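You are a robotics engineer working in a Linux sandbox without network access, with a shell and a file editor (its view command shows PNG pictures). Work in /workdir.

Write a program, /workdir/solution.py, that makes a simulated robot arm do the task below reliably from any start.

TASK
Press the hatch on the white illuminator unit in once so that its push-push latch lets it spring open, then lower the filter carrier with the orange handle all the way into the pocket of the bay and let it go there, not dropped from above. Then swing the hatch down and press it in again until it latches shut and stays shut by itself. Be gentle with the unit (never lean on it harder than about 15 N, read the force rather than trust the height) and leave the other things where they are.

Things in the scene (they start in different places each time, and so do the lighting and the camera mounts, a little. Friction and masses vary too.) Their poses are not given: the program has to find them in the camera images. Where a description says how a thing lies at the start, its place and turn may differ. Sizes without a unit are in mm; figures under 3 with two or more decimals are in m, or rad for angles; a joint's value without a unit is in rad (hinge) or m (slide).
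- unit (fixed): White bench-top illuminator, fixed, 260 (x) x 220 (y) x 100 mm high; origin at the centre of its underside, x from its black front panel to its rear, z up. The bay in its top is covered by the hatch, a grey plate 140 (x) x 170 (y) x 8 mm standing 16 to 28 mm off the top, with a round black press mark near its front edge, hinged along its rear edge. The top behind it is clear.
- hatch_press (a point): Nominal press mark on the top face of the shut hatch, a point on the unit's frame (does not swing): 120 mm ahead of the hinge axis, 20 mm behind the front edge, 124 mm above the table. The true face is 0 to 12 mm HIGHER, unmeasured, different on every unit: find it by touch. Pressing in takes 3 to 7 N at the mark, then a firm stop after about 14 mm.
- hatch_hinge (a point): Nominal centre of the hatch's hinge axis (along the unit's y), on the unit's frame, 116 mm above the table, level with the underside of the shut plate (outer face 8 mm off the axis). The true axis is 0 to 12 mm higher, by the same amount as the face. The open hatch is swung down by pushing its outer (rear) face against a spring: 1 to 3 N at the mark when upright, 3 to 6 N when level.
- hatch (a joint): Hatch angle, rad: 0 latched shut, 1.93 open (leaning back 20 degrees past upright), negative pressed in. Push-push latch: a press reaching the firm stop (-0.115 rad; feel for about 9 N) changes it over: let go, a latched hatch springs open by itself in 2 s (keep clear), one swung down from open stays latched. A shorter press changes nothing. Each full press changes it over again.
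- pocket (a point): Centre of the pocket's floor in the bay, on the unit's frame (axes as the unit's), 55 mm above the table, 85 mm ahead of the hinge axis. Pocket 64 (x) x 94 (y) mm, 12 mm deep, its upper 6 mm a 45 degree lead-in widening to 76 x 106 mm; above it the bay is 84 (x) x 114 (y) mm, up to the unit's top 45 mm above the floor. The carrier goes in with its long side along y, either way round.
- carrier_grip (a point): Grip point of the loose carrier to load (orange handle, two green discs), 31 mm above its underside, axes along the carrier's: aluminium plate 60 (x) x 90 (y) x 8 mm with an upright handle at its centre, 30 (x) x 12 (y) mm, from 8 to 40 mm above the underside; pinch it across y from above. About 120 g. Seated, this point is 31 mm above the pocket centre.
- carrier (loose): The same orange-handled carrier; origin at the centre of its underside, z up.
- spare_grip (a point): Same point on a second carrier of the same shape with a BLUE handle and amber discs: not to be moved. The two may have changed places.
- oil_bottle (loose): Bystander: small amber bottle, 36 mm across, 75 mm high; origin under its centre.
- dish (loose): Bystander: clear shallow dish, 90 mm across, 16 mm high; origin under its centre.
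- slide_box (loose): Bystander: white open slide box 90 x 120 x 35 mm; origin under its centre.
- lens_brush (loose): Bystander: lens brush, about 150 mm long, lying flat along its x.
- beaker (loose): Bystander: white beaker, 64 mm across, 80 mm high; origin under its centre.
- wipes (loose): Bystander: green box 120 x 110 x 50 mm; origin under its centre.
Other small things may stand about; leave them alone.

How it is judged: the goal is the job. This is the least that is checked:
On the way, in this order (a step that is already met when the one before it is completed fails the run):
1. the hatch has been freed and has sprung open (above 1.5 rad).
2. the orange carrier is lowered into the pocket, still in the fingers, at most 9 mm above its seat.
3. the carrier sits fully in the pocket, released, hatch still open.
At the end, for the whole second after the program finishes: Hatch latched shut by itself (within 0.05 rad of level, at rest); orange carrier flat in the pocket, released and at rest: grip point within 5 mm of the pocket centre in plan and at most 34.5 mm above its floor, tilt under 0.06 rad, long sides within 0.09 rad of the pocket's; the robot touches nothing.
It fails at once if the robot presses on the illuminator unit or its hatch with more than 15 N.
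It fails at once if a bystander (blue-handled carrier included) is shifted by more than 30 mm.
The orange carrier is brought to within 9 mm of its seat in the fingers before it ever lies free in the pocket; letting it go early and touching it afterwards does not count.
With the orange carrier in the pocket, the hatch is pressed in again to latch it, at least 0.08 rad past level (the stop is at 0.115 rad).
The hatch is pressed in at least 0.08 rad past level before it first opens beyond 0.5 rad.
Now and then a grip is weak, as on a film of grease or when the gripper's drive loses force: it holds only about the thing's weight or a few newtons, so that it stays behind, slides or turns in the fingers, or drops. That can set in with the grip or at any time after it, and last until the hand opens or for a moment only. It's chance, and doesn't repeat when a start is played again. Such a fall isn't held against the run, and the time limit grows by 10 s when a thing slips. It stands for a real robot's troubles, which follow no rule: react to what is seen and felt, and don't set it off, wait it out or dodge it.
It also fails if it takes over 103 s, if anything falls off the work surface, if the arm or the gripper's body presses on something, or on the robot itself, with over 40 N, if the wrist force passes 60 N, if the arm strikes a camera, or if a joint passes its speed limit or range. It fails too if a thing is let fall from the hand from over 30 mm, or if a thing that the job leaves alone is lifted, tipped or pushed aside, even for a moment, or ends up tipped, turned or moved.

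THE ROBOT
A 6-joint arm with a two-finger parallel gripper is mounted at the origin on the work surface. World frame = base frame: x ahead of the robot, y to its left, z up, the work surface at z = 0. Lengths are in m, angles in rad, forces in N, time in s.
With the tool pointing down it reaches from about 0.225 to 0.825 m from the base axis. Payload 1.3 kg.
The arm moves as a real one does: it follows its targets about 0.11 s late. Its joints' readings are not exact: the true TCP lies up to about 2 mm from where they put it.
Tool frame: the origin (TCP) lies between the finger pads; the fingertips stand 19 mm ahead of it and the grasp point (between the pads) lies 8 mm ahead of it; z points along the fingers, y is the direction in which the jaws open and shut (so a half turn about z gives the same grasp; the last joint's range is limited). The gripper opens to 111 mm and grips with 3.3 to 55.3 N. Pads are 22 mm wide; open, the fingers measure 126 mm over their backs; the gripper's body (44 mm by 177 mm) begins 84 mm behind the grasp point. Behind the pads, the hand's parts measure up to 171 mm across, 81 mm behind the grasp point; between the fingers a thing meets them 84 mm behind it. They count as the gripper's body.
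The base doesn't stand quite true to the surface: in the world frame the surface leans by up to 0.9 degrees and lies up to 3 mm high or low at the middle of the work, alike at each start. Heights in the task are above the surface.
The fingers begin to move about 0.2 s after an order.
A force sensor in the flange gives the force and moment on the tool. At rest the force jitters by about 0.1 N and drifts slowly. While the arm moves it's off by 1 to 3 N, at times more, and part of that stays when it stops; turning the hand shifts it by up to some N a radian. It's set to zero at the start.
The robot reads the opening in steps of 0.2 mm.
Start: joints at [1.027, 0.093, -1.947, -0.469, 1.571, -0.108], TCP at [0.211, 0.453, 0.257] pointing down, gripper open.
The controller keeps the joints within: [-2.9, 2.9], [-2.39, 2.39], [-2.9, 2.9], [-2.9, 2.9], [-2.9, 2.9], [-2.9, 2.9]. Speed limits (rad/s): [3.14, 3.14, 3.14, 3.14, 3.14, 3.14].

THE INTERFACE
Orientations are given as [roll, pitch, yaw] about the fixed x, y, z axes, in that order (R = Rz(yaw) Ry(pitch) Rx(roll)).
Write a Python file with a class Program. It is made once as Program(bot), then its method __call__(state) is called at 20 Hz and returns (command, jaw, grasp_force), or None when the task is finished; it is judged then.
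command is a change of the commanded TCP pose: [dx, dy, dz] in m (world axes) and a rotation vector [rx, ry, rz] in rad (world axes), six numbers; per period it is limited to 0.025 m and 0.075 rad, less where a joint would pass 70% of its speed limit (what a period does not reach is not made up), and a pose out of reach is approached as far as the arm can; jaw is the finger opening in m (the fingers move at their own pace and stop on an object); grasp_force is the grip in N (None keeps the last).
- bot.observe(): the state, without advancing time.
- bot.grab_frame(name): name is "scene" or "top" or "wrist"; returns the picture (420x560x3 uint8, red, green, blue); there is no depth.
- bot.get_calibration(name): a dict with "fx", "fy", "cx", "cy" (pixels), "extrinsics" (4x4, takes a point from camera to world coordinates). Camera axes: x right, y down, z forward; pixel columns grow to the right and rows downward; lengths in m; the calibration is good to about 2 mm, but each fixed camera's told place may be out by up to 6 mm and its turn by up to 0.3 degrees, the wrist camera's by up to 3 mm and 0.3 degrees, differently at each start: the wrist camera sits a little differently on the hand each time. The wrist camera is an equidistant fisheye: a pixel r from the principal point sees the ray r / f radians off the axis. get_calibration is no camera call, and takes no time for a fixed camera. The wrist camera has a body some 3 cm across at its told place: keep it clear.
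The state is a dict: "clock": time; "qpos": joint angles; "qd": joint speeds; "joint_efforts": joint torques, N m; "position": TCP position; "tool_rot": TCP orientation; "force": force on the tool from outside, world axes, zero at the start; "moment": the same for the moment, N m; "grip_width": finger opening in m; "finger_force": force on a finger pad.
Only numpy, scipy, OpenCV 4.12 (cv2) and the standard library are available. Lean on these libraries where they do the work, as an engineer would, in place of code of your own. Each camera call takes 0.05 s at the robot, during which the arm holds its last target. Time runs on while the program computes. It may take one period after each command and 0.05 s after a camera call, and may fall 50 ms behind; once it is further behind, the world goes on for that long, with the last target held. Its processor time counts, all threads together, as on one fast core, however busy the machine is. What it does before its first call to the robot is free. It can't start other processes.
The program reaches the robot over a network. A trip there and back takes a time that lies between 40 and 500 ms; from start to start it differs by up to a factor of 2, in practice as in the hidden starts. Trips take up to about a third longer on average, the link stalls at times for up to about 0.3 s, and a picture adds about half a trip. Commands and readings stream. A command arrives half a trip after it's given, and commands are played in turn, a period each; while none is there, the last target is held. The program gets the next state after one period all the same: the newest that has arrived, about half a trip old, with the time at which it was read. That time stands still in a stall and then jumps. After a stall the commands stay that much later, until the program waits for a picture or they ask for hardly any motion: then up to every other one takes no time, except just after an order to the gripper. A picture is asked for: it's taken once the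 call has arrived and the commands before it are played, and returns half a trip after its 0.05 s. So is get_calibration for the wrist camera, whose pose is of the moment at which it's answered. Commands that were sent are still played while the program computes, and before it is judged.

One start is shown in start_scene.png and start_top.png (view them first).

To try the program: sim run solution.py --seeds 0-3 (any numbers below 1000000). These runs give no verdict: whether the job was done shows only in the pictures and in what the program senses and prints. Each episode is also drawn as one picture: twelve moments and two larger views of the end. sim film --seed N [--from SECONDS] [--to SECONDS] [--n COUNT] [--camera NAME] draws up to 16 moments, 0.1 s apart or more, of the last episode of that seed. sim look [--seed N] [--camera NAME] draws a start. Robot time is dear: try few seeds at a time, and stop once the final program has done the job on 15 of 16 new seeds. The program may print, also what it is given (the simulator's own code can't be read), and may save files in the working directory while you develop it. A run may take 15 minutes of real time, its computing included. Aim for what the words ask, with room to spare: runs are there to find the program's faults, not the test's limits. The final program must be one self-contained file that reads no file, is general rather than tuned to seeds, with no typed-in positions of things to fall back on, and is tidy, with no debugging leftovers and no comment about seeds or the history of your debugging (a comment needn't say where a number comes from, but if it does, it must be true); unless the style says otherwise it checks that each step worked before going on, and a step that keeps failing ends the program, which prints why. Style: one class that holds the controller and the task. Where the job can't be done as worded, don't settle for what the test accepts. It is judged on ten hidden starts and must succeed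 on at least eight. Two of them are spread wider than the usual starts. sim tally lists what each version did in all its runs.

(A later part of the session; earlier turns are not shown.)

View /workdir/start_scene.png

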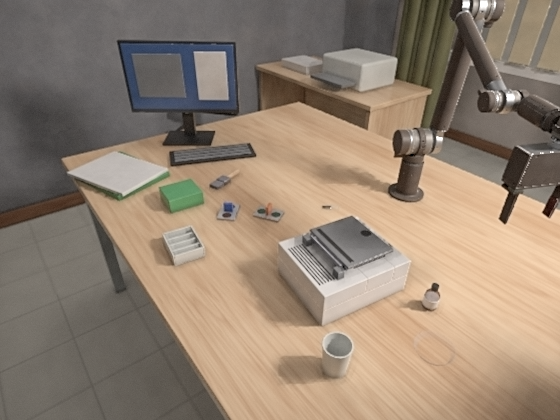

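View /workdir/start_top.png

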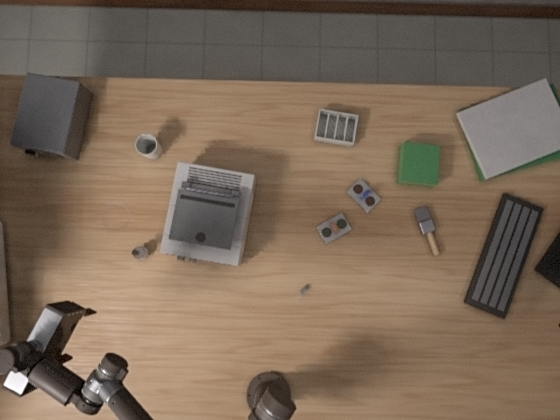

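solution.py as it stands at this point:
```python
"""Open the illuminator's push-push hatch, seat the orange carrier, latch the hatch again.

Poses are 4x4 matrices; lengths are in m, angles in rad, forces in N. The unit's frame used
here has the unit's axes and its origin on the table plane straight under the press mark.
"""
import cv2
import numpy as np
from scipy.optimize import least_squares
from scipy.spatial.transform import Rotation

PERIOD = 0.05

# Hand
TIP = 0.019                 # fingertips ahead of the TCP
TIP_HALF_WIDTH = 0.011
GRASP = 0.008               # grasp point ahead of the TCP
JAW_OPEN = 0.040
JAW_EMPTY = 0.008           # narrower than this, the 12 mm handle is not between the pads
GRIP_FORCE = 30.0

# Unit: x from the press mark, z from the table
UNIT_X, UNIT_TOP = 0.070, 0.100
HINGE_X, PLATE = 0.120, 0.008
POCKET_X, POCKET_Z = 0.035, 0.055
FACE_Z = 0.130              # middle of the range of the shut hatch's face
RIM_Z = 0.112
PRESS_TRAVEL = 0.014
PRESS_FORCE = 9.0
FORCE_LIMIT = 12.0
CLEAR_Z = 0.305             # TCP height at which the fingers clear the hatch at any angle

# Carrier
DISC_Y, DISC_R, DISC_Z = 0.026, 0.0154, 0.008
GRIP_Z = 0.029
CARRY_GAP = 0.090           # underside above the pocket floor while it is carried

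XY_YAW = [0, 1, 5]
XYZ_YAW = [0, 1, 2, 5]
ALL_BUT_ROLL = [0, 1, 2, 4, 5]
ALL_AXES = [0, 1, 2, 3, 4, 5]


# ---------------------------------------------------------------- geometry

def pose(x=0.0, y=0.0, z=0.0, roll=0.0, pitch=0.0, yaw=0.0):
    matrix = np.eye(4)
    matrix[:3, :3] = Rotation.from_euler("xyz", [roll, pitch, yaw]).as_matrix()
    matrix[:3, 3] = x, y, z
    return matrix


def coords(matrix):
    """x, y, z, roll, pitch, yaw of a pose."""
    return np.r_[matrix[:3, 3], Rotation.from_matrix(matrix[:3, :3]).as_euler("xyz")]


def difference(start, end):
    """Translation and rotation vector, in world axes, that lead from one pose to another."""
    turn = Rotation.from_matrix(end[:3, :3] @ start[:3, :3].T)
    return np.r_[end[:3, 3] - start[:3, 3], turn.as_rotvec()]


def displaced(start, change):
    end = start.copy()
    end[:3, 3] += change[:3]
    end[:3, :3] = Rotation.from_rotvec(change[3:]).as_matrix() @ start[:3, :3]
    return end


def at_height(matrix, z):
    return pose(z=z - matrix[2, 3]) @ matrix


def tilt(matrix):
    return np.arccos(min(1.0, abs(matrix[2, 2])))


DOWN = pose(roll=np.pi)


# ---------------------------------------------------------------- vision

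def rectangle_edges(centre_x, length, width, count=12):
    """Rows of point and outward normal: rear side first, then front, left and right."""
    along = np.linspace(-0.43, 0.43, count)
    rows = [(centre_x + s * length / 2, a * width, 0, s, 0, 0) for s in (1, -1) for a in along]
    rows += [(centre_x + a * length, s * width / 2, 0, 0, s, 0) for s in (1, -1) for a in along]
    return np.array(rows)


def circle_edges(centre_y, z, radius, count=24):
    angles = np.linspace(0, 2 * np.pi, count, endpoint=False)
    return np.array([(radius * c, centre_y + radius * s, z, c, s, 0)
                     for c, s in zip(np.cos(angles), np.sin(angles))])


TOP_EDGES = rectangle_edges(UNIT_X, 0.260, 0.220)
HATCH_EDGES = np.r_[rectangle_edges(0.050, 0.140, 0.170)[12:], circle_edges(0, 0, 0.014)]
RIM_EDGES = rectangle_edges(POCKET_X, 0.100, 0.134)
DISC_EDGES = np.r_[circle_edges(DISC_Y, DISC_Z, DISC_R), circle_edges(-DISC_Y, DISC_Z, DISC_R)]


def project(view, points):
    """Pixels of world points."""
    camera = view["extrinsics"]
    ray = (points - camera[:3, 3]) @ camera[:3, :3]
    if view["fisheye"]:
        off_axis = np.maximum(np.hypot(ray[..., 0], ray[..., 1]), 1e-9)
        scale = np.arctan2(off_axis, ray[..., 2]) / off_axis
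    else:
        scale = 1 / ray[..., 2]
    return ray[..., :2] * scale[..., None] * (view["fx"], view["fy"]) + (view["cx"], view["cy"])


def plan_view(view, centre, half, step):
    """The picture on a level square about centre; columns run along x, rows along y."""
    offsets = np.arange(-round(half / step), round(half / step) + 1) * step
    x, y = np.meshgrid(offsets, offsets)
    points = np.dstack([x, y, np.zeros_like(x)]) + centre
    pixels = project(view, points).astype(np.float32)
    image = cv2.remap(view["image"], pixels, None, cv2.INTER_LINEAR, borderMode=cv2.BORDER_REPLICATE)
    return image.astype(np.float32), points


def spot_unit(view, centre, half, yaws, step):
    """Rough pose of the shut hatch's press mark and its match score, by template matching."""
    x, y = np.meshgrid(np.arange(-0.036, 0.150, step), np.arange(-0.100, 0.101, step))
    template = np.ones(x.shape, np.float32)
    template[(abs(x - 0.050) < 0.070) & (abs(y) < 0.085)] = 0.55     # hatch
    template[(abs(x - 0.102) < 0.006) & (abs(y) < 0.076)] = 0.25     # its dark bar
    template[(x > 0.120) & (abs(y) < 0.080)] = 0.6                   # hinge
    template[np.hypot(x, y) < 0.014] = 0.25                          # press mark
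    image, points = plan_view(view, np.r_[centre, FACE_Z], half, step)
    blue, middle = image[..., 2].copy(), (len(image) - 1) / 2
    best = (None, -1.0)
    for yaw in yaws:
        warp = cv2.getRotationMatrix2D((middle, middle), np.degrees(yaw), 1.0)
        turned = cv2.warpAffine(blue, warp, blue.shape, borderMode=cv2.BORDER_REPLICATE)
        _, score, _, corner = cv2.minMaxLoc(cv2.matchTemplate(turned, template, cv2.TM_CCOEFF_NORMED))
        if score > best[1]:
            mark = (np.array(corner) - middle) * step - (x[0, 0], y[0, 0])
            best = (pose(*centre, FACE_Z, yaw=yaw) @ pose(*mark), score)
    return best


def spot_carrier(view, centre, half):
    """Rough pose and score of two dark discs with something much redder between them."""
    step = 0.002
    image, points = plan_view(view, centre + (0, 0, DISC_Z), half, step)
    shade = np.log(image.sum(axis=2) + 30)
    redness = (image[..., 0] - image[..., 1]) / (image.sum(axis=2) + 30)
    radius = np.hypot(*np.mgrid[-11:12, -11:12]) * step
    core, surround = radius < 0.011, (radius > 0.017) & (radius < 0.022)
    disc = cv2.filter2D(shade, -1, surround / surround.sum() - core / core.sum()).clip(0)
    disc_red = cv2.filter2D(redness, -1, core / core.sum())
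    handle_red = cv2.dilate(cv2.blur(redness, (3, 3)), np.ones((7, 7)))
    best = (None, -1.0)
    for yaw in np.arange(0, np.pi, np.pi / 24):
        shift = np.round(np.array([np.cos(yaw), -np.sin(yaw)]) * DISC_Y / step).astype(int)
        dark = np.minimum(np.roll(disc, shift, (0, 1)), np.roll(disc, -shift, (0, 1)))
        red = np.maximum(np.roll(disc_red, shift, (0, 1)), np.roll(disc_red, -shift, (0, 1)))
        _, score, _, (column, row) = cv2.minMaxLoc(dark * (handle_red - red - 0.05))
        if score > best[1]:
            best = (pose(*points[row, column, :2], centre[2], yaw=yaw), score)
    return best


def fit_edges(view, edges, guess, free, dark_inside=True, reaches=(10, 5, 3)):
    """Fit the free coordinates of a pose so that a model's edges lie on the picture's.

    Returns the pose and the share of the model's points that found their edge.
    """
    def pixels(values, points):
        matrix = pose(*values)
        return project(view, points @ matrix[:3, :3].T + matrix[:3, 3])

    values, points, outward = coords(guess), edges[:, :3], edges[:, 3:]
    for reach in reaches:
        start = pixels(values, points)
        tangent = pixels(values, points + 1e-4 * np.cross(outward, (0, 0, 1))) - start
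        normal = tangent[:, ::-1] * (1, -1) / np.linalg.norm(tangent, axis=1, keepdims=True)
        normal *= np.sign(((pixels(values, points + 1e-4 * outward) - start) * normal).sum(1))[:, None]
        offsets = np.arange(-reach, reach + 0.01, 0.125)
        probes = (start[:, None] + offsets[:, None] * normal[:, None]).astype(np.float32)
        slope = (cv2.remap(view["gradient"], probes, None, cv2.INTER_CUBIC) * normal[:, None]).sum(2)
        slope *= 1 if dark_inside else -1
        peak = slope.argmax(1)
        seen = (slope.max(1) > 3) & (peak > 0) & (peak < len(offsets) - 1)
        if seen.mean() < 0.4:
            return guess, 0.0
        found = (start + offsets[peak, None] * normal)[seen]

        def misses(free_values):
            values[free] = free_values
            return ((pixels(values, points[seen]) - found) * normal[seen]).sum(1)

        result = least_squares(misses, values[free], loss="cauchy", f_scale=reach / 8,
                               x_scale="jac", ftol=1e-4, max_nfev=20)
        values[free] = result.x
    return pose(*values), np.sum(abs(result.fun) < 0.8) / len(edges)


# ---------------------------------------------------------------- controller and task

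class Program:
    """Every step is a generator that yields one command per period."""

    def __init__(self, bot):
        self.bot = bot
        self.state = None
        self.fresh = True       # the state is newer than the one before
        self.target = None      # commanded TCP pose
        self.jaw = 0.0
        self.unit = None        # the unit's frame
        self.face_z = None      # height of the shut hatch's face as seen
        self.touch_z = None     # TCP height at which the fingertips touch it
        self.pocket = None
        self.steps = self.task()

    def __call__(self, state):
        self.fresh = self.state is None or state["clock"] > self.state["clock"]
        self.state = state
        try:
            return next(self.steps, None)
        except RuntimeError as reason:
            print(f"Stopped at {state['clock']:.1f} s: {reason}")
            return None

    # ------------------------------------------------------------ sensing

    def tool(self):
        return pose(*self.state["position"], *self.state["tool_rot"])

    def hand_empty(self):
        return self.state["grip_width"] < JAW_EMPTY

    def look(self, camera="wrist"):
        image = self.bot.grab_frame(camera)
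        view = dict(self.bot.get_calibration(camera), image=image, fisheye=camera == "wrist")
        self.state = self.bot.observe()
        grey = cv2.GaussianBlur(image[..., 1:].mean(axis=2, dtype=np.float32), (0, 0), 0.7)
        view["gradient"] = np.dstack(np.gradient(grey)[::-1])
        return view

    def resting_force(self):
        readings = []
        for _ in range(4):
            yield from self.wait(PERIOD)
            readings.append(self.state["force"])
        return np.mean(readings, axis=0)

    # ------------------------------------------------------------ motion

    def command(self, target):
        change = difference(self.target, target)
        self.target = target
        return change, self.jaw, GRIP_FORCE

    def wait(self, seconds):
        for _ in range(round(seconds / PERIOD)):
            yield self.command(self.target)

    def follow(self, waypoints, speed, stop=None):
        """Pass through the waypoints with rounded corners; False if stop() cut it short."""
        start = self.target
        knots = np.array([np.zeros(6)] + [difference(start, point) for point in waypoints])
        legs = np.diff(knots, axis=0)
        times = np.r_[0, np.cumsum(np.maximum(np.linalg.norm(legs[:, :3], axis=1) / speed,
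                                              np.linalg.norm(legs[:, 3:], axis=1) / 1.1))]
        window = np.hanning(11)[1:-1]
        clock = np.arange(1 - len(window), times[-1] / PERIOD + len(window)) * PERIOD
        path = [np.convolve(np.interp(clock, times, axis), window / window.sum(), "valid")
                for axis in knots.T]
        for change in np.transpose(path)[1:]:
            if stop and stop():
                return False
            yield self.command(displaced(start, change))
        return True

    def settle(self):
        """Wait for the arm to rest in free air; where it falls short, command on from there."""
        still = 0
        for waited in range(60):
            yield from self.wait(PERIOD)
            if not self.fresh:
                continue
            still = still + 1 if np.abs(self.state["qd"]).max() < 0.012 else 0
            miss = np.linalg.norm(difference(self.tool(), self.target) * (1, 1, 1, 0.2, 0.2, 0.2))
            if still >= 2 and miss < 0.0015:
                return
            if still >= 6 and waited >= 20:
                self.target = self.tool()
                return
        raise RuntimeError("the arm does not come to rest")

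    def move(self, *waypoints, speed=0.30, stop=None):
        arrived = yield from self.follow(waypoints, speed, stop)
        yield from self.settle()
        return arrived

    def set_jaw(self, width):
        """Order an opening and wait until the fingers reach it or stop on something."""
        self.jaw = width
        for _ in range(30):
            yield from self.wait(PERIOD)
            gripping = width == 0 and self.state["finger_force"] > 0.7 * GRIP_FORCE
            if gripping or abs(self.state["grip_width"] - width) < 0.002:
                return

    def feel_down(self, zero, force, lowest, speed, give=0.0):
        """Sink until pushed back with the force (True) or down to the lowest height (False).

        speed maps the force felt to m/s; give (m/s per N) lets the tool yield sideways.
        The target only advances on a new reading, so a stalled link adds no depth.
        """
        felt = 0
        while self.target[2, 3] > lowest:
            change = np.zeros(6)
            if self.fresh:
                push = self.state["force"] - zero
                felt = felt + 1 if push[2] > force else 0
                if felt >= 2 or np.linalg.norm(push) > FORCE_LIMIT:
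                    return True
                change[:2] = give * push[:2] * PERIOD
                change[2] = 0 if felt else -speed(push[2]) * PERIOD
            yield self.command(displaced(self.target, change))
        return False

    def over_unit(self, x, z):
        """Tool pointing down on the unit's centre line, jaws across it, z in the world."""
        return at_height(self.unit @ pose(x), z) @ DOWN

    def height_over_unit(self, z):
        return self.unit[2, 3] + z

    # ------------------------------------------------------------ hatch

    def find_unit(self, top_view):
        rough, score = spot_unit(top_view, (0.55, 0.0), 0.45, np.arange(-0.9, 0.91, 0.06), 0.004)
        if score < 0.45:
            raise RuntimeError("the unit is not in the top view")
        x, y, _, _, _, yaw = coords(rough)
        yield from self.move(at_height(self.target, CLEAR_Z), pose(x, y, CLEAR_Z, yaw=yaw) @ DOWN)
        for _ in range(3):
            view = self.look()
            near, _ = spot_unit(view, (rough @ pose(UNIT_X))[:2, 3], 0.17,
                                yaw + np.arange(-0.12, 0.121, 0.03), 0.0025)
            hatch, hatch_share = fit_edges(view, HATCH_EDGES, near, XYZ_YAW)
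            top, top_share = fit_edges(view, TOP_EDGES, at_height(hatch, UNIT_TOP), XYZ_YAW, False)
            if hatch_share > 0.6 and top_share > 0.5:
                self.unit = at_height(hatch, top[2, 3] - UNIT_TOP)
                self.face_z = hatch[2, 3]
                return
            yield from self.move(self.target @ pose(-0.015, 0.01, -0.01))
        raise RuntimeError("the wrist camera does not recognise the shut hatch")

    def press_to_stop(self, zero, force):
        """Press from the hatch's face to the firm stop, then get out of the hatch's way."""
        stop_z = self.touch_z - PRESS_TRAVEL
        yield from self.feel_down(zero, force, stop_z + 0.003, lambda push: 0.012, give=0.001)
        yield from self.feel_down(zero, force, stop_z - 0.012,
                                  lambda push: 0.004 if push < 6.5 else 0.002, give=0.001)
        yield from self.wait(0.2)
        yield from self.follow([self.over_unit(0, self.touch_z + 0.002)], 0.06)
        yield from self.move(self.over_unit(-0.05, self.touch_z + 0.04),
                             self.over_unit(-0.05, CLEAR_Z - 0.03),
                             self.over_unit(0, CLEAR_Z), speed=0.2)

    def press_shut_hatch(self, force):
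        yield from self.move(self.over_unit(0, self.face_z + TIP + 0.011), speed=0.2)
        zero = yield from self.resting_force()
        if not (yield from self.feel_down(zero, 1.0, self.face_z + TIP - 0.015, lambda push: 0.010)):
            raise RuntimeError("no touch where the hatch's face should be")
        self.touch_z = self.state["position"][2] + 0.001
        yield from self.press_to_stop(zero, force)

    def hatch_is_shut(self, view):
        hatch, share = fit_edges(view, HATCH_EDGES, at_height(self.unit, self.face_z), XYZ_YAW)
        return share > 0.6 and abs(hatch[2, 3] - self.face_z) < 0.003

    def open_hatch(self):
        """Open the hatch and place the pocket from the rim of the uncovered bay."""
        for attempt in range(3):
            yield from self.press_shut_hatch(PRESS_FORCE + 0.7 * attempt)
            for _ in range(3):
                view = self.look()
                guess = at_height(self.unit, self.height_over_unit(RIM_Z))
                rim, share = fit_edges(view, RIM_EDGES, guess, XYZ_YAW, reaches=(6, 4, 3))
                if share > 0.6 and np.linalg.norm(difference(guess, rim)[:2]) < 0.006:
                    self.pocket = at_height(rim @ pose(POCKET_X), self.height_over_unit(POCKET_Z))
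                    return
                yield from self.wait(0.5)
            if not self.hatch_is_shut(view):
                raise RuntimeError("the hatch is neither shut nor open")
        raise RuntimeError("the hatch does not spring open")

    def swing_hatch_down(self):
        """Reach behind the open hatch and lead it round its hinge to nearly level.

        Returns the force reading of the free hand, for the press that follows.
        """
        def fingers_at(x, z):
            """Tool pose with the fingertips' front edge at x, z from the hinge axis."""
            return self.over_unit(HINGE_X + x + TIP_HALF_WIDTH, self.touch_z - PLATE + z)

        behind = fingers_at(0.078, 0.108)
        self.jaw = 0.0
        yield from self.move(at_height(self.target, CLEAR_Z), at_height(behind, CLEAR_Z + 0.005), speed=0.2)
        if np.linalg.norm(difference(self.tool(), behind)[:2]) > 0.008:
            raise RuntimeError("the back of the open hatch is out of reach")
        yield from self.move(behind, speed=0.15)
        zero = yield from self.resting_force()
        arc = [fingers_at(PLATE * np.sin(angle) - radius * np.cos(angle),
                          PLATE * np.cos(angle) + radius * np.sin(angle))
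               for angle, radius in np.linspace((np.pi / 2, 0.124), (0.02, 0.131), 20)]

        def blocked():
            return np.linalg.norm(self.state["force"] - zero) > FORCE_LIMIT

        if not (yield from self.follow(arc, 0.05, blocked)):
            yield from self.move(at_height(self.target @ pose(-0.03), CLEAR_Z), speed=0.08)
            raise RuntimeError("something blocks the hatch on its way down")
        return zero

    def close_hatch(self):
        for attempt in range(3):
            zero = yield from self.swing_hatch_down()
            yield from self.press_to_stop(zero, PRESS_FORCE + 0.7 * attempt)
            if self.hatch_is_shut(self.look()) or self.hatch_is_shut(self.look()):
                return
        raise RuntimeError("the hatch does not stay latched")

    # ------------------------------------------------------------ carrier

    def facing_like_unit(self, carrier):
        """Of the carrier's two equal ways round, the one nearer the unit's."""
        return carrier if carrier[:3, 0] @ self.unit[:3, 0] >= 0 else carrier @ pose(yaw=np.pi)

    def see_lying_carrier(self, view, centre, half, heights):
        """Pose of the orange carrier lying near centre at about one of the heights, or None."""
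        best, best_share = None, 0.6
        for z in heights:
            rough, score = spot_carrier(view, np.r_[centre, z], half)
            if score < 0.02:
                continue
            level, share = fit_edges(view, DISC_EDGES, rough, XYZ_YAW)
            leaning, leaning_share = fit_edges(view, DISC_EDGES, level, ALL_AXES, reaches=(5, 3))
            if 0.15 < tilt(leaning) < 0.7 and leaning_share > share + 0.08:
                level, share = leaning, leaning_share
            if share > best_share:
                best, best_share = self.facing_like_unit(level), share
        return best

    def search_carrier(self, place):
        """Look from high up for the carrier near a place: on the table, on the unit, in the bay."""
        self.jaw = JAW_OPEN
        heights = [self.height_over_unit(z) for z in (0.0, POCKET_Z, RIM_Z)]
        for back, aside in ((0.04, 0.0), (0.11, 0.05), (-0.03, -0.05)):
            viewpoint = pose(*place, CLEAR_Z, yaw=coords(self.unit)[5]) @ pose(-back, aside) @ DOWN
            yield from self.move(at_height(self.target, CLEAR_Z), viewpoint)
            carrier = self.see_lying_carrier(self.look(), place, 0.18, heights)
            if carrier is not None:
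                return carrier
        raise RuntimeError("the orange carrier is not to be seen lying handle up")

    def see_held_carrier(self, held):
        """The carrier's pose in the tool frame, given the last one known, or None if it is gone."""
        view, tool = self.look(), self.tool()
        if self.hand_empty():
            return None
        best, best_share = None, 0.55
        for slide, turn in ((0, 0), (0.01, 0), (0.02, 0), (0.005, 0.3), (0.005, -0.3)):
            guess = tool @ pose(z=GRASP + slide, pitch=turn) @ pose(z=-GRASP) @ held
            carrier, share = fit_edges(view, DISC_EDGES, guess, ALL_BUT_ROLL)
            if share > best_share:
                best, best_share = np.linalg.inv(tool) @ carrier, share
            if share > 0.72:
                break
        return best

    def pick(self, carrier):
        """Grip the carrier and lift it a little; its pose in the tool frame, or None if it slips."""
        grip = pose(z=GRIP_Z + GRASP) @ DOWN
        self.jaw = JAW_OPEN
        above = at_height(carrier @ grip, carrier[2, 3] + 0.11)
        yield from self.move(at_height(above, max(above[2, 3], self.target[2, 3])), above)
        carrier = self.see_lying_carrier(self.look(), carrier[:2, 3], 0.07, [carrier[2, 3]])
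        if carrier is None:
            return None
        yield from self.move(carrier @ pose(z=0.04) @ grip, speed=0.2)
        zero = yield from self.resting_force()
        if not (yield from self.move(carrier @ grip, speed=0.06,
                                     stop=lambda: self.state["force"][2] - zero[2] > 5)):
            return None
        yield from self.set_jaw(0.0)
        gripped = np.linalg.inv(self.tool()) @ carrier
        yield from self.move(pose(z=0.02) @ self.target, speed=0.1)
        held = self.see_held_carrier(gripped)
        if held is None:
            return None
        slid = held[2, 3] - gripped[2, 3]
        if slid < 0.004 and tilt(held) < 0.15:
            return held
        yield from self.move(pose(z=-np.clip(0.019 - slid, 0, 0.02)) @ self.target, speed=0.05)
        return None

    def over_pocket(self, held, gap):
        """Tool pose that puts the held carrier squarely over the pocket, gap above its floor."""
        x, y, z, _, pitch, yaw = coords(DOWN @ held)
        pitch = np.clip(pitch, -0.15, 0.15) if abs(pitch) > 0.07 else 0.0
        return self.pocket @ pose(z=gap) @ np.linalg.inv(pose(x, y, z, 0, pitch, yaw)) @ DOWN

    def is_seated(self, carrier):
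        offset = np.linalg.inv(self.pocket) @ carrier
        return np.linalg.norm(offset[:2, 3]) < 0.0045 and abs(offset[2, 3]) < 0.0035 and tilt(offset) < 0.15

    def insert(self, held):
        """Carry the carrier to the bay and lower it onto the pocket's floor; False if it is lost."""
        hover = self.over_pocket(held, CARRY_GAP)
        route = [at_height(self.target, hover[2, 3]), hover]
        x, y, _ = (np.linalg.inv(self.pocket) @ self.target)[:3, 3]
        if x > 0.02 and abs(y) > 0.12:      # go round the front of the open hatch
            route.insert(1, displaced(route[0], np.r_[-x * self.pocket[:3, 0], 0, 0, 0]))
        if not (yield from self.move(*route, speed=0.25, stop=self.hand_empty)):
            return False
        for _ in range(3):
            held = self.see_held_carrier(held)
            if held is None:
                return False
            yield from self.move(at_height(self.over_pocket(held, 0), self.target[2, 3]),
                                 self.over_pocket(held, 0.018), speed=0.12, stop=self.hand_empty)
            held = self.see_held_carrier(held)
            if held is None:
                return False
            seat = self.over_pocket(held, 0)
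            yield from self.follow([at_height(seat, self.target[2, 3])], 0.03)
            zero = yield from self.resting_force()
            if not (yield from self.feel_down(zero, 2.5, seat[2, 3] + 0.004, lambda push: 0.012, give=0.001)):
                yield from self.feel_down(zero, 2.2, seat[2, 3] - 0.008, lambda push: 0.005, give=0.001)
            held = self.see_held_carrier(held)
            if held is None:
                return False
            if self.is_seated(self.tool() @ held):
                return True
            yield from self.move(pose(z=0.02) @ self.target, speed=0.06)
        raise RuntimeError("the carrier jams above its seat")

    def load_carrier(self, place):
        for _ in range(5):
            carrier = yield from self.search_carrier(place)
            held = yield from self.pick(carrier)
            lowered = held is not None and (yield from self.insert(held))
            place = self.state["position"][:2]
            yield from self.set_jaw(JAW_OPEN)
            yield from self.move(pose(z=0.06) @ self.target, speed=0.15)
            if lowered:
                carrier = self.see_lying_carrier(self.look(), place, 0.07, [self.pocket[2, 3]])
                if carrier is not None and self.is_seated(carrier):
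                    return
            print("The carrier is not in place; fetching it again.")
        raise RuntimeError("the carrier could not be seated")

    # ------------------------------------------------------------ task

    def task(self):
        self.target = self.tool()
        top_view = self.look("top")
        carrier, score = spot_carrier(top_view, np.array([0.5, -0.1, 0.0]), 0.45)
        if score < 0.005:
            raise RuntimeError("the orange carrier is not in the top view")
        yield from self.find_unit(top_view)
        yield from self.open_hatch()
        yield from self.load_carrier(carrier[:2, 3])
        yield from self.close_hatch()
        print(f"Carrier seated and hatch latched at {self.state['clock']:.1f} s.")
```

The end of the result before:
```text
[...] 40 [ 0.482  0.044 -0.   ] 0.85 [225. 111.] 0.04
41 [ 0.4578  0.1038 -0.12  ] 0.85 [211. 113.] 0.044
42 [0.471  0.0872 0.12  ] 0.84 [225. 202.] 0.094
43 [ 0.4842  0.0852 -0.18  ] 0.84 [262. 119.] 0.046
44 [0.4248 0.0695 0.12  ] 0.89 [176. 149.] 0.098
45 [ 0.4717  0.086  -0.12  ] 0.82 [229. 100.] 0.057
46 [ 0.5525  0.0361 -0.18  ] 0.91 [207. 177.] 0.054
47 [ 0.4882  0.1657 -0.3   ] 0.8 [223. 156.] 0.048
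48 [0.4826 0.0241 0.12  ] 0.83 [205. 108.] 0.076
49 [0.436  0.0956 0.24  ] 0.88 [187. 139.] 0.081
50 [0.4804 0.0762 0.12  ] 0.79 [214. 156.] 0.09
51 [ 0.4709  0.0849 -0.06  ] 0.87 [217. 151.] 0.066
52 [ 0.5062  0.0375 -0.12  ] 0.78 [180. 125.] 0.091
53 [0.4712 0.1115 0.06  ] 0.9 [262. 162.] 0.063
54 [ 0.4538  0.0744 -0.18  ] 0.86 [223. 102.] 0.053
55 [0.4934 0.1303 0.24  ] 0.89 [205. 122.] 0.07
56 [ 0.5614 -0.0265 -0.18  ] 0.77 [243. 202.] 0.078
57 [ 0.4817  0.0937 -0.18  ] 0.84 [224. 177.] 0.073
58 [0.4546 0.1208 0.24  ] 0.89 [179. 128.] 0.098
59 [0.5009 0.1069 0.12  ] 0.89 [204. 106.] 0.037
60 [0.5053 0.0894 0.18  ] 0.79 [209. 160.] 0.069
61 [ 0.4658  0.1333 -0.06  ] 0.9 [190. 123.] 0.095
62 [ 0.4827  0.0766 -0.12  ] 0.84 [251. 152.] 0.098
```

```bash
cd /workdir; sed -i 's/if score < 0.02:/if score < 0.01:/' solution.py; cat solution.py dbg.py > dev.py; sim run dev.py --seeds 1; cat $(ls -t d/r*.txt | head -1)
```

```text
seed 1: ran (83.82 s, 0.2 s of it while the program computed)
  peaks (forces smoothed over 0.04 s; joint_speed as a share of its limit): {'wrist_N': 10.45, 'joint_speed': 0.5}
  printed:
    Stopped at 81.6 s: the hatch does not stay latched
    log 409.507
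seed 1 drawn, picture: /workdir/pics/film_4_1.png
1 run
  0.19 look 0
  0.19    spotC [ 0.56   -0.208   0.      1.5708] 0.0832
  0.19    spotU [0.4849 0.0898 0.13   0.18  ] 0.763
  0.19 find_unit
  3.88 look 1
  3.88    spotU [0.4863 0.0871 0.13   0.15  ] 0.746
  3.88    fit HATC [0.4878 0.0861 0.1282 0.     0.     0.1647] 0.95 0.007s
  3.88    fit TOP_ [0.4874 0.0879 0.0975 0.     0.     0.1679] 0.98 0.008s
  3.88 open_hatch/press_shut_hatch
  5.73 open_hatch/press_shut_hatch/feel_down/feel_down
  6.93   feel True cmd [0.4878 0.0861 0.1472] pos [0.4876 0.0869 0.1489] F [-1.2218  0.0394  1.3145]
  6.93 open_hatch/press_shut_hatch/press_to_stop/feel_down/feel_down
  7.63   feel False cmd [0.4863 0.0858 0.1388] pos [0.4874 0.0867 0.1423] F [-2.1296  0.0927  3.5963]
  9.18   feel True cmd [0.486  0.0878 0.1339] pos [0.4874 0.0866 0.1358] F [-2.1912  1.3949  9.6625]
  9.18 open_hatch/press_shut_hatch/press_to_stop
 12.54 look 2
 12.54    fit RIM_ [0.4878 0.0869 0.1092 0.     0.     0.1701] 0.94 0.008s
 12.54 load_carrier/search_carrier
 14.86 look 3
 14.86    spotC [ 0.558  -0.214  -0.0025  1.5708] 0.0545
 14.86    fit DISC [ 0.5593 -0.2158 -0.0056  0.      0.      1.6177] 1.0 0.004s
 14.86    fit DISC [ 0.5593 -0.2175 -0.0039  0.0249  0.2137  1.6237] 1.0 0.008s
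 14.86    spotC [ 0.562  -0.216   0.0525  1.5708] 0.0484
 14.86    fit DISC [ 0.5593 -0.2158 -0.0055  0.      0.      1.618 ] 1.0 0.004s
 14.86    fit DISC [ 0.5593 -0.2175 -0.004   0.0206  0.2137  1.6227] 1.0 0.004s
 14.86    spotC [ 0.566  -0.218   0.1095  1.5708] 0.0265
 14.86    fit DISC [ 0.5593 -0.2158 -0.0058  0.      0.      1.618 ] 1.0 0.004s
 14.86    fit DISC [ 0.5593 -0.2174 -0.004   0.0221  0.208   1.6226] 1.0 0.008s
 14.86 load_carrier/pick
 18.48 look 4
 18.48    spotC [ 0.5613 -0.2218 -0.0056  1.7017] 0.0709
 18.48    fit DISC [ 0.5608 -0.2194 -0.0019  0.      0.      1.6161] 0.98 0.008s
 18.48    fit DISC [ 0.5607 -0.2191 -0.0016  0.0205 -0.0321  1.6098] 0.98 0.004s
 20.93 load_carrier/pick/set_jaw
 21.52 load_carrier/pick
 22.98 look 5
 22.98    fit DISC [ 0.5592 -0.2192  0.0184  0.0007 -0.0155  1.6169] 0.75 0.008s
 22.98 load_carrier/insert
 26.64 look 6
 26.64    fit DISC [0.5217 0.0927 0.1419 0.0003 0.0088 0.172 ] 0.75 0.004s
 28.40 look 7
 28.40    fit DISC [ 0.5226  0.0928  0.071   0.0004 -0.0055  0.1689] 0.77 0.008s
 29.05 load_carrier/insert/feel_down/feel_down
 30.25   feel False cmd [0.5221 0.0913 0.0932] pos [0.5222 0.0914 0.0962] F [-0.3797  0.1851  0.3475]
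 30.90   feel True cmd [0.5219 0.0914 0.0902] pos [0.5229 0.0918 0.0923] F [-0.8313 -0.4065  3.3329]
 31.32 look 8
 31.32    fit DISC [ 0.5233  0.0933  0.0553  0.0012 -0.0057  0.178 ] 0.75 0.004s
 31.32 load_carrier/set_jaw
 31.92 load_carrier
 33.57 look 9
 33.57    spotC [0.5233 0.0917 0.0525 0.2618] 0.0523
 33.57    fit DISC [0.5232 0.0933 0.0551 0.     0.     0.1748] 0.94 0.008s
 33.57    fit DISC [ 0.5231  0.0934  0.0549  0.0373 -0.0064  0.1647] 0.94 0.004s
 33.57 close_hatch/swing_hatch_down
 43.41 close_hatch/press_to_stop/feel_down/feel_down
 44.57   feel False cmd [0.4859 0.0891 0.1388] pos [0.4871 0.0868 0.1418] F [-3.3809  0.5688  4.8461]
 46.22   feel True cmd [0.4852 0.0885 0.1337] pos [0.4869 0.0874 0.1358] F [-1.9744 -0.5549  9.593 ]
 46.22 close_hatch/press_to_stop
 49.59 look 10
 49.59    fit HATC [0.4893 0.088  0.123  0.     0.     0.3081] 0.25 0.012s
 50.00 look 11
 50.00    fit HATC [0.4905 0.0904 0.1304 0.     0.     0.4088] 0.18 0.012s
 50.00 close_hatch/swing_hatch_down
 59.10 close_hatch/press_to_stop/feel_down/feel_down
 60.25   feel False cmd [0.486  0.0891 0.1388] pos [0.4871 0.0867 0.1415] F [-3.8367  0.8629  4.8937]
 61.94   feel True cmd [0.4852 0.0884 0.1334] pos [0.4869 0.0875 0.1358] F [-1.4415 -0.4441  9.7536]
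 61.94 close_hatch/press_to_stop
 65.27 look 12
 65.27    fit HATC [0.4878 0.0861 0.1282 0.     0.     0.1647] 0.0 0.012s
 65.67 look 13
 65.67    fit HATC [0.4915 0.0904 0.1343 0.     0.     0.3064] 0.17 0.012s
 65.67 close_hatch/swing_hatch_down
 74.77 close_hatch/press_to_stop/feel_down/feel_down
 75.92   feel False cmd [0.486  0.0895 0.1388] pos [0.4871 0.087  0.1416] F [-3.4898  0.6471  4.9363]
 78.62   feel True cmd [0.4836 0.0892 0.1315] pos [0.4868 0.0874 0.1352] F [-1.0683 -0.0434 10.4262]
 78.62 close_hatch/press_to_stop
 81.98 look 14
 81.98    fit HATC [0.4935 0.0823 0.1089 0.     0.     0.178 ] 0.3 0.004s
 82.38 look 15
 82.38    fit HATC [0.4878 0.0861 0.1282 0.     0.     0.1647] 0.0 0.004s
 82.38
```

```bash
cd /workdir; cat > v.py <<'E'
import sys,pickle,cv2,numpy as np
log,views,L,m=pickle.load(open(f'd/r{sys.argv[1]}.pkl','rb'))
idx=[int(a) for a in sys.argv[2:]] or range(len(views))
im=[cv2.putText(views[i][0]['image'][...,::-1].copy(),str(i),(5,410),0,1,(0,255,255),2) for i in idx]
while len(im)%3: im.append(im[0]*0)
cv2.imwrite('m.png',np.vstack([np.hstack(im[i:i+3]) for i in range(0,len(im),3)]))
E
cat > f.py <<'E'
import sys,pickle,numpy as np
np.set_printoptions(precision=4,suppress=True,linewidth=160)
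log,views,L,m=pickle.load(open(f'd/r{sys.argv[1]}.pkl','rb'));a,b,k=map(float,sys.argv[2:5]);z=None;print(m['touch'],m['face'])
for st,T,ph,j,n in log[::int(k)]:
    if a<=st['clock']<=b:
        if z is None:z=st['force']
        print(f"{st['clock']:.2f}",T[:3,3],st['position'],(st['force']-z).round(1),round(st['grip_width'],4),round(st['finger_force'],1),n[-30:])
E
python3 v.py 409.507 2 4 5 6 7 8 9 10 11; python3 f.py 409.507 37.5 49.5 3
```

View /workdir/m.png

```text
0.14994347635483524 0.1281995294957357
37.62 [0.6937 0.1203 0.25  ] [0.694  0.1204 0.2502] [0. 0. 0.] 0.0004 0.0 _hatch/swing_hatch_down/follow
37.77 [0.6907 0.1198 0.2507] [0.694  0.1204 0.2501] [-0.2 -0.4 -0.1] 0.0004 0.0 _hatch/swing_hatch_down/follow
37.92 [0.6843 0.1188 0.2522] [0.6937 0.1203 0.2495] [-0.  -0.1  0.3] 0.0004 0.0 _hatch/swing_hatch_down/follow
38.07 [0.6771 0.1176 0.2538] [0.6905 0.1199 0.2447] [-0.3  0.2 -0.7] 0.0004 0.0 _hatch/swing_hatch_down/follow
38.22 [0.6699 0.1164 0.2555] [0.6843 0.1194 0.2474] [ 0.4 -0.3 -0.6] 0.0004 0.0 _hatch/swing_hatch_down/follow
38.37 [0.6627 0.1152 0.2572] [0.6772 0.1186 0.2522] [ 1.3 -0.6  0.2] 0.0004 0.6 _hatch/swing_hatch_down/follow
38.52 [0.6555 0.114  0.2589] [0.6698 0.1172 0.2554] [ 1.5  0.1 -0.1] 0.0004 0.6 _hatch/swing_hatch_down/follow
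38.67 [0.6483 0.1128 0.2605] [0.6627 0.1157 0.258 ] [1.4 0.3 0.4] 0.0004 0.8 _hatch/swing_hatch_down/follow
38.82 [0.641  0.1116 0.2622] [0.6556 0.1144 0.2601] [ 2.1 -0.3  1.2] 0.0004 0.9 _hatch/swing_hatch_down/follow
38.97 [0.6338 0.1104 0.2639] [0.6484 0.1132 0.2618] [1.9 0.  1.3] 0.0004 1.0 _hatch/swing_hatch_down/follow
39.12 [0.6266 0.1092 0.2654] [0.6411 0.1119 0.2632] [1.7 0.3 1.4] 0.0004 1.0 _hatch/swing_hatch_down/follow
39.27 [0.6193 0.1079 0.2662] [0.6336 0.1105 0.2642] [1.6 0.2 0.9] 0.0004 1.0 _hatch/swing_hatch_down/follow
39.42 [0.6119 0.1067 0.2664] [0.6261 0.1092 0.2648] [ 1.7  0.1 -0.3] 0.0004 1.2 _hatch/swing_hatch_down/follow
39.57 [0.6045 0.1055 0.2662] [0.6187 0.1079 0.2651] [ 2.5  0.1 -1.3] 0.0004 1.2 _hatch/swing_hatch_down/follow
39.72 [0.5971 0.1043 0.2654] [0.6111 0.1066 0.2649] [ 2.6  0.6 -2.3] 0.0004 1.3 _hatch/swing_hatch_down/follow
39.85 [0.5898 0.1031 0.2643] [0.6049 0.1057 0.2655] [ 2.3  0.1 -2.1] 0.0004 1.2 _hatch/swing_hatch_down/follow
40.02 [0.5826 0.1019 0.2627] [0.597  0.1045 0.2655] [ 2.7 -0.1 -2.8] 0.0004 1.3 _hatch/swing_hatch_down/follow
40.16 [0.5755 0.1007 0.2606] [0.593  0.1039 0.2652] [ 3.1  0.8 -1.5] 0.0004 1.3 _hatch/swing_hatch_down/follow
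40.32 [0.5685 0.0995 0.2582] [0.5857 0.1026 0.2637] [ 3.4  0.5 -1.6] 0.0004 1.4 _hatch/swing_hatch_down/follow
40.47 [0.5617 0.0984 0.2553] [0.5787 0.1014 0.2621] [ 3.8  0.5 -1.5] 0.0004 1.4 _hatch/swing_hatch_down/follow
40.62 [0.5551 0.0973 0.252 ] [0.5717 0.1003 0.2599] [ 4.   0.6 -1.8] 0.0004 1.5 _hatch/swing_hatch_down/follow
40.77 [0.5486 0.0962 0.2483] [0.5648 0.0991 0.2572] [ 4.2  1.5 -1.3] 0.0004 1.5 _hatch/swing_hatch_down/follow
40.92 [0.5424 0.0952 0.2443] [0.5581 0.0981 0.2541] [ 4.5  1.2 -0.7] 0.0004 1.6 _hatch/swing_hatch_down/follow
41.06 [0.5364 0.0942 0.2399] [0.5519 0.0971 0.2508] [ 4.5  1.9 -0.5] 0.0004 1.6 _hatch/swing_hatch_down/follow
41.22 [0.5307 0.0932 0.2351] [0.5453 0.096  0.2468] [ 4.8  1.1 -0.5] 0.0004 1.7 _hatch/swing_hatch_down/follow
41.37 [0.5253 0.0923 0.23  ] [0.5392 0.095  0.2425] [4.4 1.2 0.7] 0.0004 1.7 _hatch/swing_hatch_down/follow
41.52 [0.5202 0.0915 0.2246] [0.5334 0.094  0.2379] [5.  1.3 0.8] 0.0004 1.7 _hatch/swing_hatch_down/follow
41.67 [0.5154 0.0907 0.2189] [0.5279 0.0931 0.2329] [4.2 2.3 0.2] 0.0004 1.8 _hatch/swing_hatch_down/follow
41.82 [0.5109 0.0899 0.2129] [0.5226 0.0923 0.2276] [4.1 1.7 1.3] 0.0004 1.8 _hatch/swing_hatch_down/follow
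41.97 [0.5068 0.0893 0.2067] [0.5177 0.0915 0.222 ] [4.5 2.1 1.6] 0.0004 1.9 _hatch/swing_hatch_down/follow
42.12 [0.5031 0.0886 0.2003] [0.5132 0.0908 0.2164] [4.5 1.8 1.8] 0.0004 1.9 _hatch/swing_hatch_down/follow
42.27 [0.4997 0.0881 0.1936] [0.5092 0.0902 0.2105] [4.8 2.4 2.1] 0.0004 1.9 _hatch/swing_hatch_down/follow
42.42 [0.4967 0.0876 0.1867] [0.5054 0.0896 0.205 ] [4.1 2.5 2. ] 0.0004 1.9 _hatch/swing_hatch_down/follow
42.56 [0.4941 0.0871 0.1797] [0.5021 0.0889 0.2003] [4.2 2.7 2.1] 0.0004 1.9 _hatch/swing_hatch_down/follow
42.71 [0.492  0.0868 0.1726] [0.4992 0.0883 0.1959] [3.9 2.1 2.9] 0.0004 1.9 _hatch/swing_hatch_down/follow
42.87 [0.4902 0.0865 0.1653] [0.4958 0.0879 0.187 ] [2.6 1.9 3.4] 0.0004 2.3 _hatch/swing_hatch_down/follow
43.02 [0.4888 0.0863 0.1581] [0.4929 0.0877 0.1774] [1.7 2.3 4.5] 0.0004 2.3 _hatch/swing_hatch_down/follow
43.17 [0.4881 0.0861 0.1535] [0.4908 0.0875 0.169 ] [1.5 3.5 4.8] 0.0004 2.3 _hatch/swing_hatch_down/follow
43.32 [0.4879 0.0861 0.1526] [0.4894 0.0874 0.1614] [1.8 3.7 4.4] 0.0004 2.3 _hatch/swing_hatch_down/follow
43.47 [0.4881 0.0865 0.1514] [0.4881 0.0866 0.1551] [1.6 3.6 4.3] 0.0004 2.2 ss_to_stop/feel_down/feel_down
43.62 [0.4883 0.087  0.1496] [0.4874 0.0858 0.1523] [1.3 3.  4.2] 0.0004 2.0 ss_to_stop/feel_down/feel_down
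43.77 [0.4884 0.0874 0.1478] [0.4874 0.0859 0.1508] [-0.1  2.8  4.6] 0.0004 2.1 ss_to_stop/feel_down/feel_down
43.92 [0.4882 0.0878 0.146 ] [0.4873 0.0859 0.1488] [-2.   2.4  5.4] 0.0004 2.4 ss_to_stop/feel_down/feel_down
44.07 [0.4878 0.0882 0.1442] [0.4874 0.0859 0.147 ] [-3.4  2.5  5.5] 0.0004 2.5 ss_to_stop/feel_down/feel_down
44.22 [0.4872 0.0886 0.1424] [0.4873 0.086  0.1451] [-4.2  2.3  5.4] 0.0004 2.5 ss_to_stop/feel_down/feel_down
44.37 [0.4865 0.0889 0.1406] [0.4872 0.0863 0.1436] [-4.4  1.8  5. ] 0.0004 2.5 ss_to_stop/feel_down/feel_down
44.52 [0.4859 0.0891 0.1388] [0.4871 0.0867 0.1422] [-4.1  1.1  5.1] 0.0004 2.5 ss_to_stop/feel_down/feel_down
44.67 [0.4854 0.0892 0.1382] [0.487  0.087  0.1409] [-3.3  0.   4.6] 0.0004 2.4 ss_to_stop/feel_down/feel_down
44.82 [0.485  0.0891 0.1376] [0.4869 0.0873 0.1396] [-1.7 -0.8  4.3] 0.0004 2.3 ss_to_stop/feel_down/feel_down
44.96 [0.4849 0.089  0.137 ] [0.4868 0.0874 0.1391] [-0.1 -0.6  3.9] 0.0004 2.0 ss_to_stop/feel_down/feel_down
45.12 [0.4851 0.089  0.1364] [0.4867 0.0874 0.1388] [ 1.2 -0.3  3.8] 0.0004 1.7 ss_to_stop/feel_down/feel_down
45.27 [0.4854 0.089  0.1358] [0.4866 0.0875 0.1383] [ 1.9 -0.2  4.6] 0.0004 2.0 ss_to_stop/feel_down/feel_down
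45.42 [0.4856 0.0889 0.1354] [0.4867 0.0873 0.138 ] [ 0.8 -0.5  7.2] 0.0004 3.3 ss_to_stop/feel_down/feel_down
45.57 [0.4858 0.0889 0.1348] [0.4867 0.0874 0.137 ] [ 1.5 -0.6  5.6] 0.0004 2.7 ss_to_stop/feel_down/feel_down
45.72 [0.4858 0.0888 0.1344] [0.4868 0.0873 0.1366] [ 0.3 -0.8  6.8] 0.0004 3.4 ss_to_stop/feel_down/feel_down
45.87 [0.4857 0.0887 0.1341] [0.4869 0.0874 0.1362] [-1.2 -1.   8.3] 0.0004 4.0 ss_to_stop/feel_down/feel_down
46.02 [0.4855 0.0886 0.1339] [0.4869 0.0874 0.136 ] [-1.8 -0.9  9. ] 0.0004 4.6 ss_to_stop/feel_down/feel_down
46.17 [0.4852 0.0885 0.1337] [0.4869 0.0874 0.1358] [-2.2 -0.8  9.5] 0.0004 4.7 ss_to_stop/feel_down/feel_down
46.32 [0.4852 0.0885 0.1337] [0.4869 0.0874 0.1358] [-1.7 -0.6  9.3] 0.0004 4.7 close_hatch/press_to_stop/wait
46.47 [0.4853 0.0884 0.134 ] [0.4869 0.0874 0.1358] [-1.5 -0.4 10. ] 0.0004 4.8 ose_hatch/press_to_stop/follow
46.62 [0.4858 0.088  0.1376] [0.4869 0.0874 0.1357] [-1.3 -0.9  9.4] 0.0004 4.7 ose_hatch/press_to_stop/follow
46.77 [0.4868 0.087  0.1452] [0.4869 0.0874 0.1357] [-1.4 -0.8  9.7] 0.0004 4.8 ose_hatch/press_to_stop/follow
46.92 [0.4876 0.0862 0.1507] [0.4867 0.0873 0.136 ] [ 3.  -0.3  8.6] 0.0004 4.1 ose_hatch/press_to_stop/follow
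47.07 [0.4878 0.0861 0.1519] [0.4853 0.0871 0.1393] [3.  0.3 3.9] 0.0004 2.0 ose_hatch/press_to_stop/follow
47.22 [0.4869 0.0859 0.1526] [0.4852 0.0868 0.1455] [ 0.8 -0.2  4.2] 0.0004 2.0 atch/press_to_stop/move/follow
47.37 [0.4773 0.0844 0.16  ] [0.4854 0.0866 0.1487] [-0.7 -0.4  4.4] 0.0004 2.2 atch/press_to_stop/move/follow
47.52 [0.457  0.081  0.1765] [0.4855 0.0865 0.1511] [1.3 0.1 3. ] 0.0004 1.7 atch/press_to_stop/move/follow
47.67 [0.4419 0.0785 0.1989] [0.4805 0.0852 0.1618] [ 2.5 -0.1  2.5] 0.0004 1.1 atch/press_to_stop/move/follow
47.82 [0.4385 0.0779 0.2272] [0.4602 0.0819 0.1762] [ 0.4 -0.8  0.2] 0.0004 0.0 atch/press_to_stop/move/follow
47.97 [0.4397 0.0781 0.2564] [0.443  0.0793 0.1963] [ 0.7 -0.3  0.8] 0.0004 0.0 atch/press_to_stop/move/follow
48.12 [0.4511 0.08   0.2799] [0.4348 0.0787 0.2199] [-0.3 -1.1  0.1] 0.0004 0.0 atch/press_to_stop/move/follow
48.27 [0.4725 0.0835 0.2957] [0.4363 0.079  0.2492] [-0.5 -0.9  0.1] 0.0004 0.0 atch/press_to_stop/move/follow
48.42 [0.4857 0.0857 0.3038] [0.4462 0.0806 0.2743] [-1.8 -0.2 -0.9] 0.0004 0.0 atch/press_to_stop/move/follow
48.57 [0.4878 0.0861 0.305 ] [0.4661 0.0839 0.2939] [-0.1 -1.2  0.3] 0.0004 0.0 atch/press_to_stop/move/follow
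48.71 [0.4878 0.0861 0.305 ] [0.4795 0.0859 0.3025] [ 0.2 -0.8  0.1] 0.0004 0.0 press_to_stop/move/settle/wait
48.87 [0.4878 0.0861 0.305 ] [0.485  0.0863 0.3048] [-0.2 -0.2  0.5] 0.0004 0.0 press_to_stop/move/settle/wait
49.01 [0.4878 0.0861 0.305 ] [0.4864 0.0864 0.3047] [-0.1 -0.5  0.3] 0.0004 0.0 press_to_stop/move/settle/wait
49.17 [0.4879 0.0861 0.305 ] [0.487  0.0865 0.3047] [-0.2 -0.5  0.2] 0.0004 0.0 h/swing_hatch_down/move/follow
```

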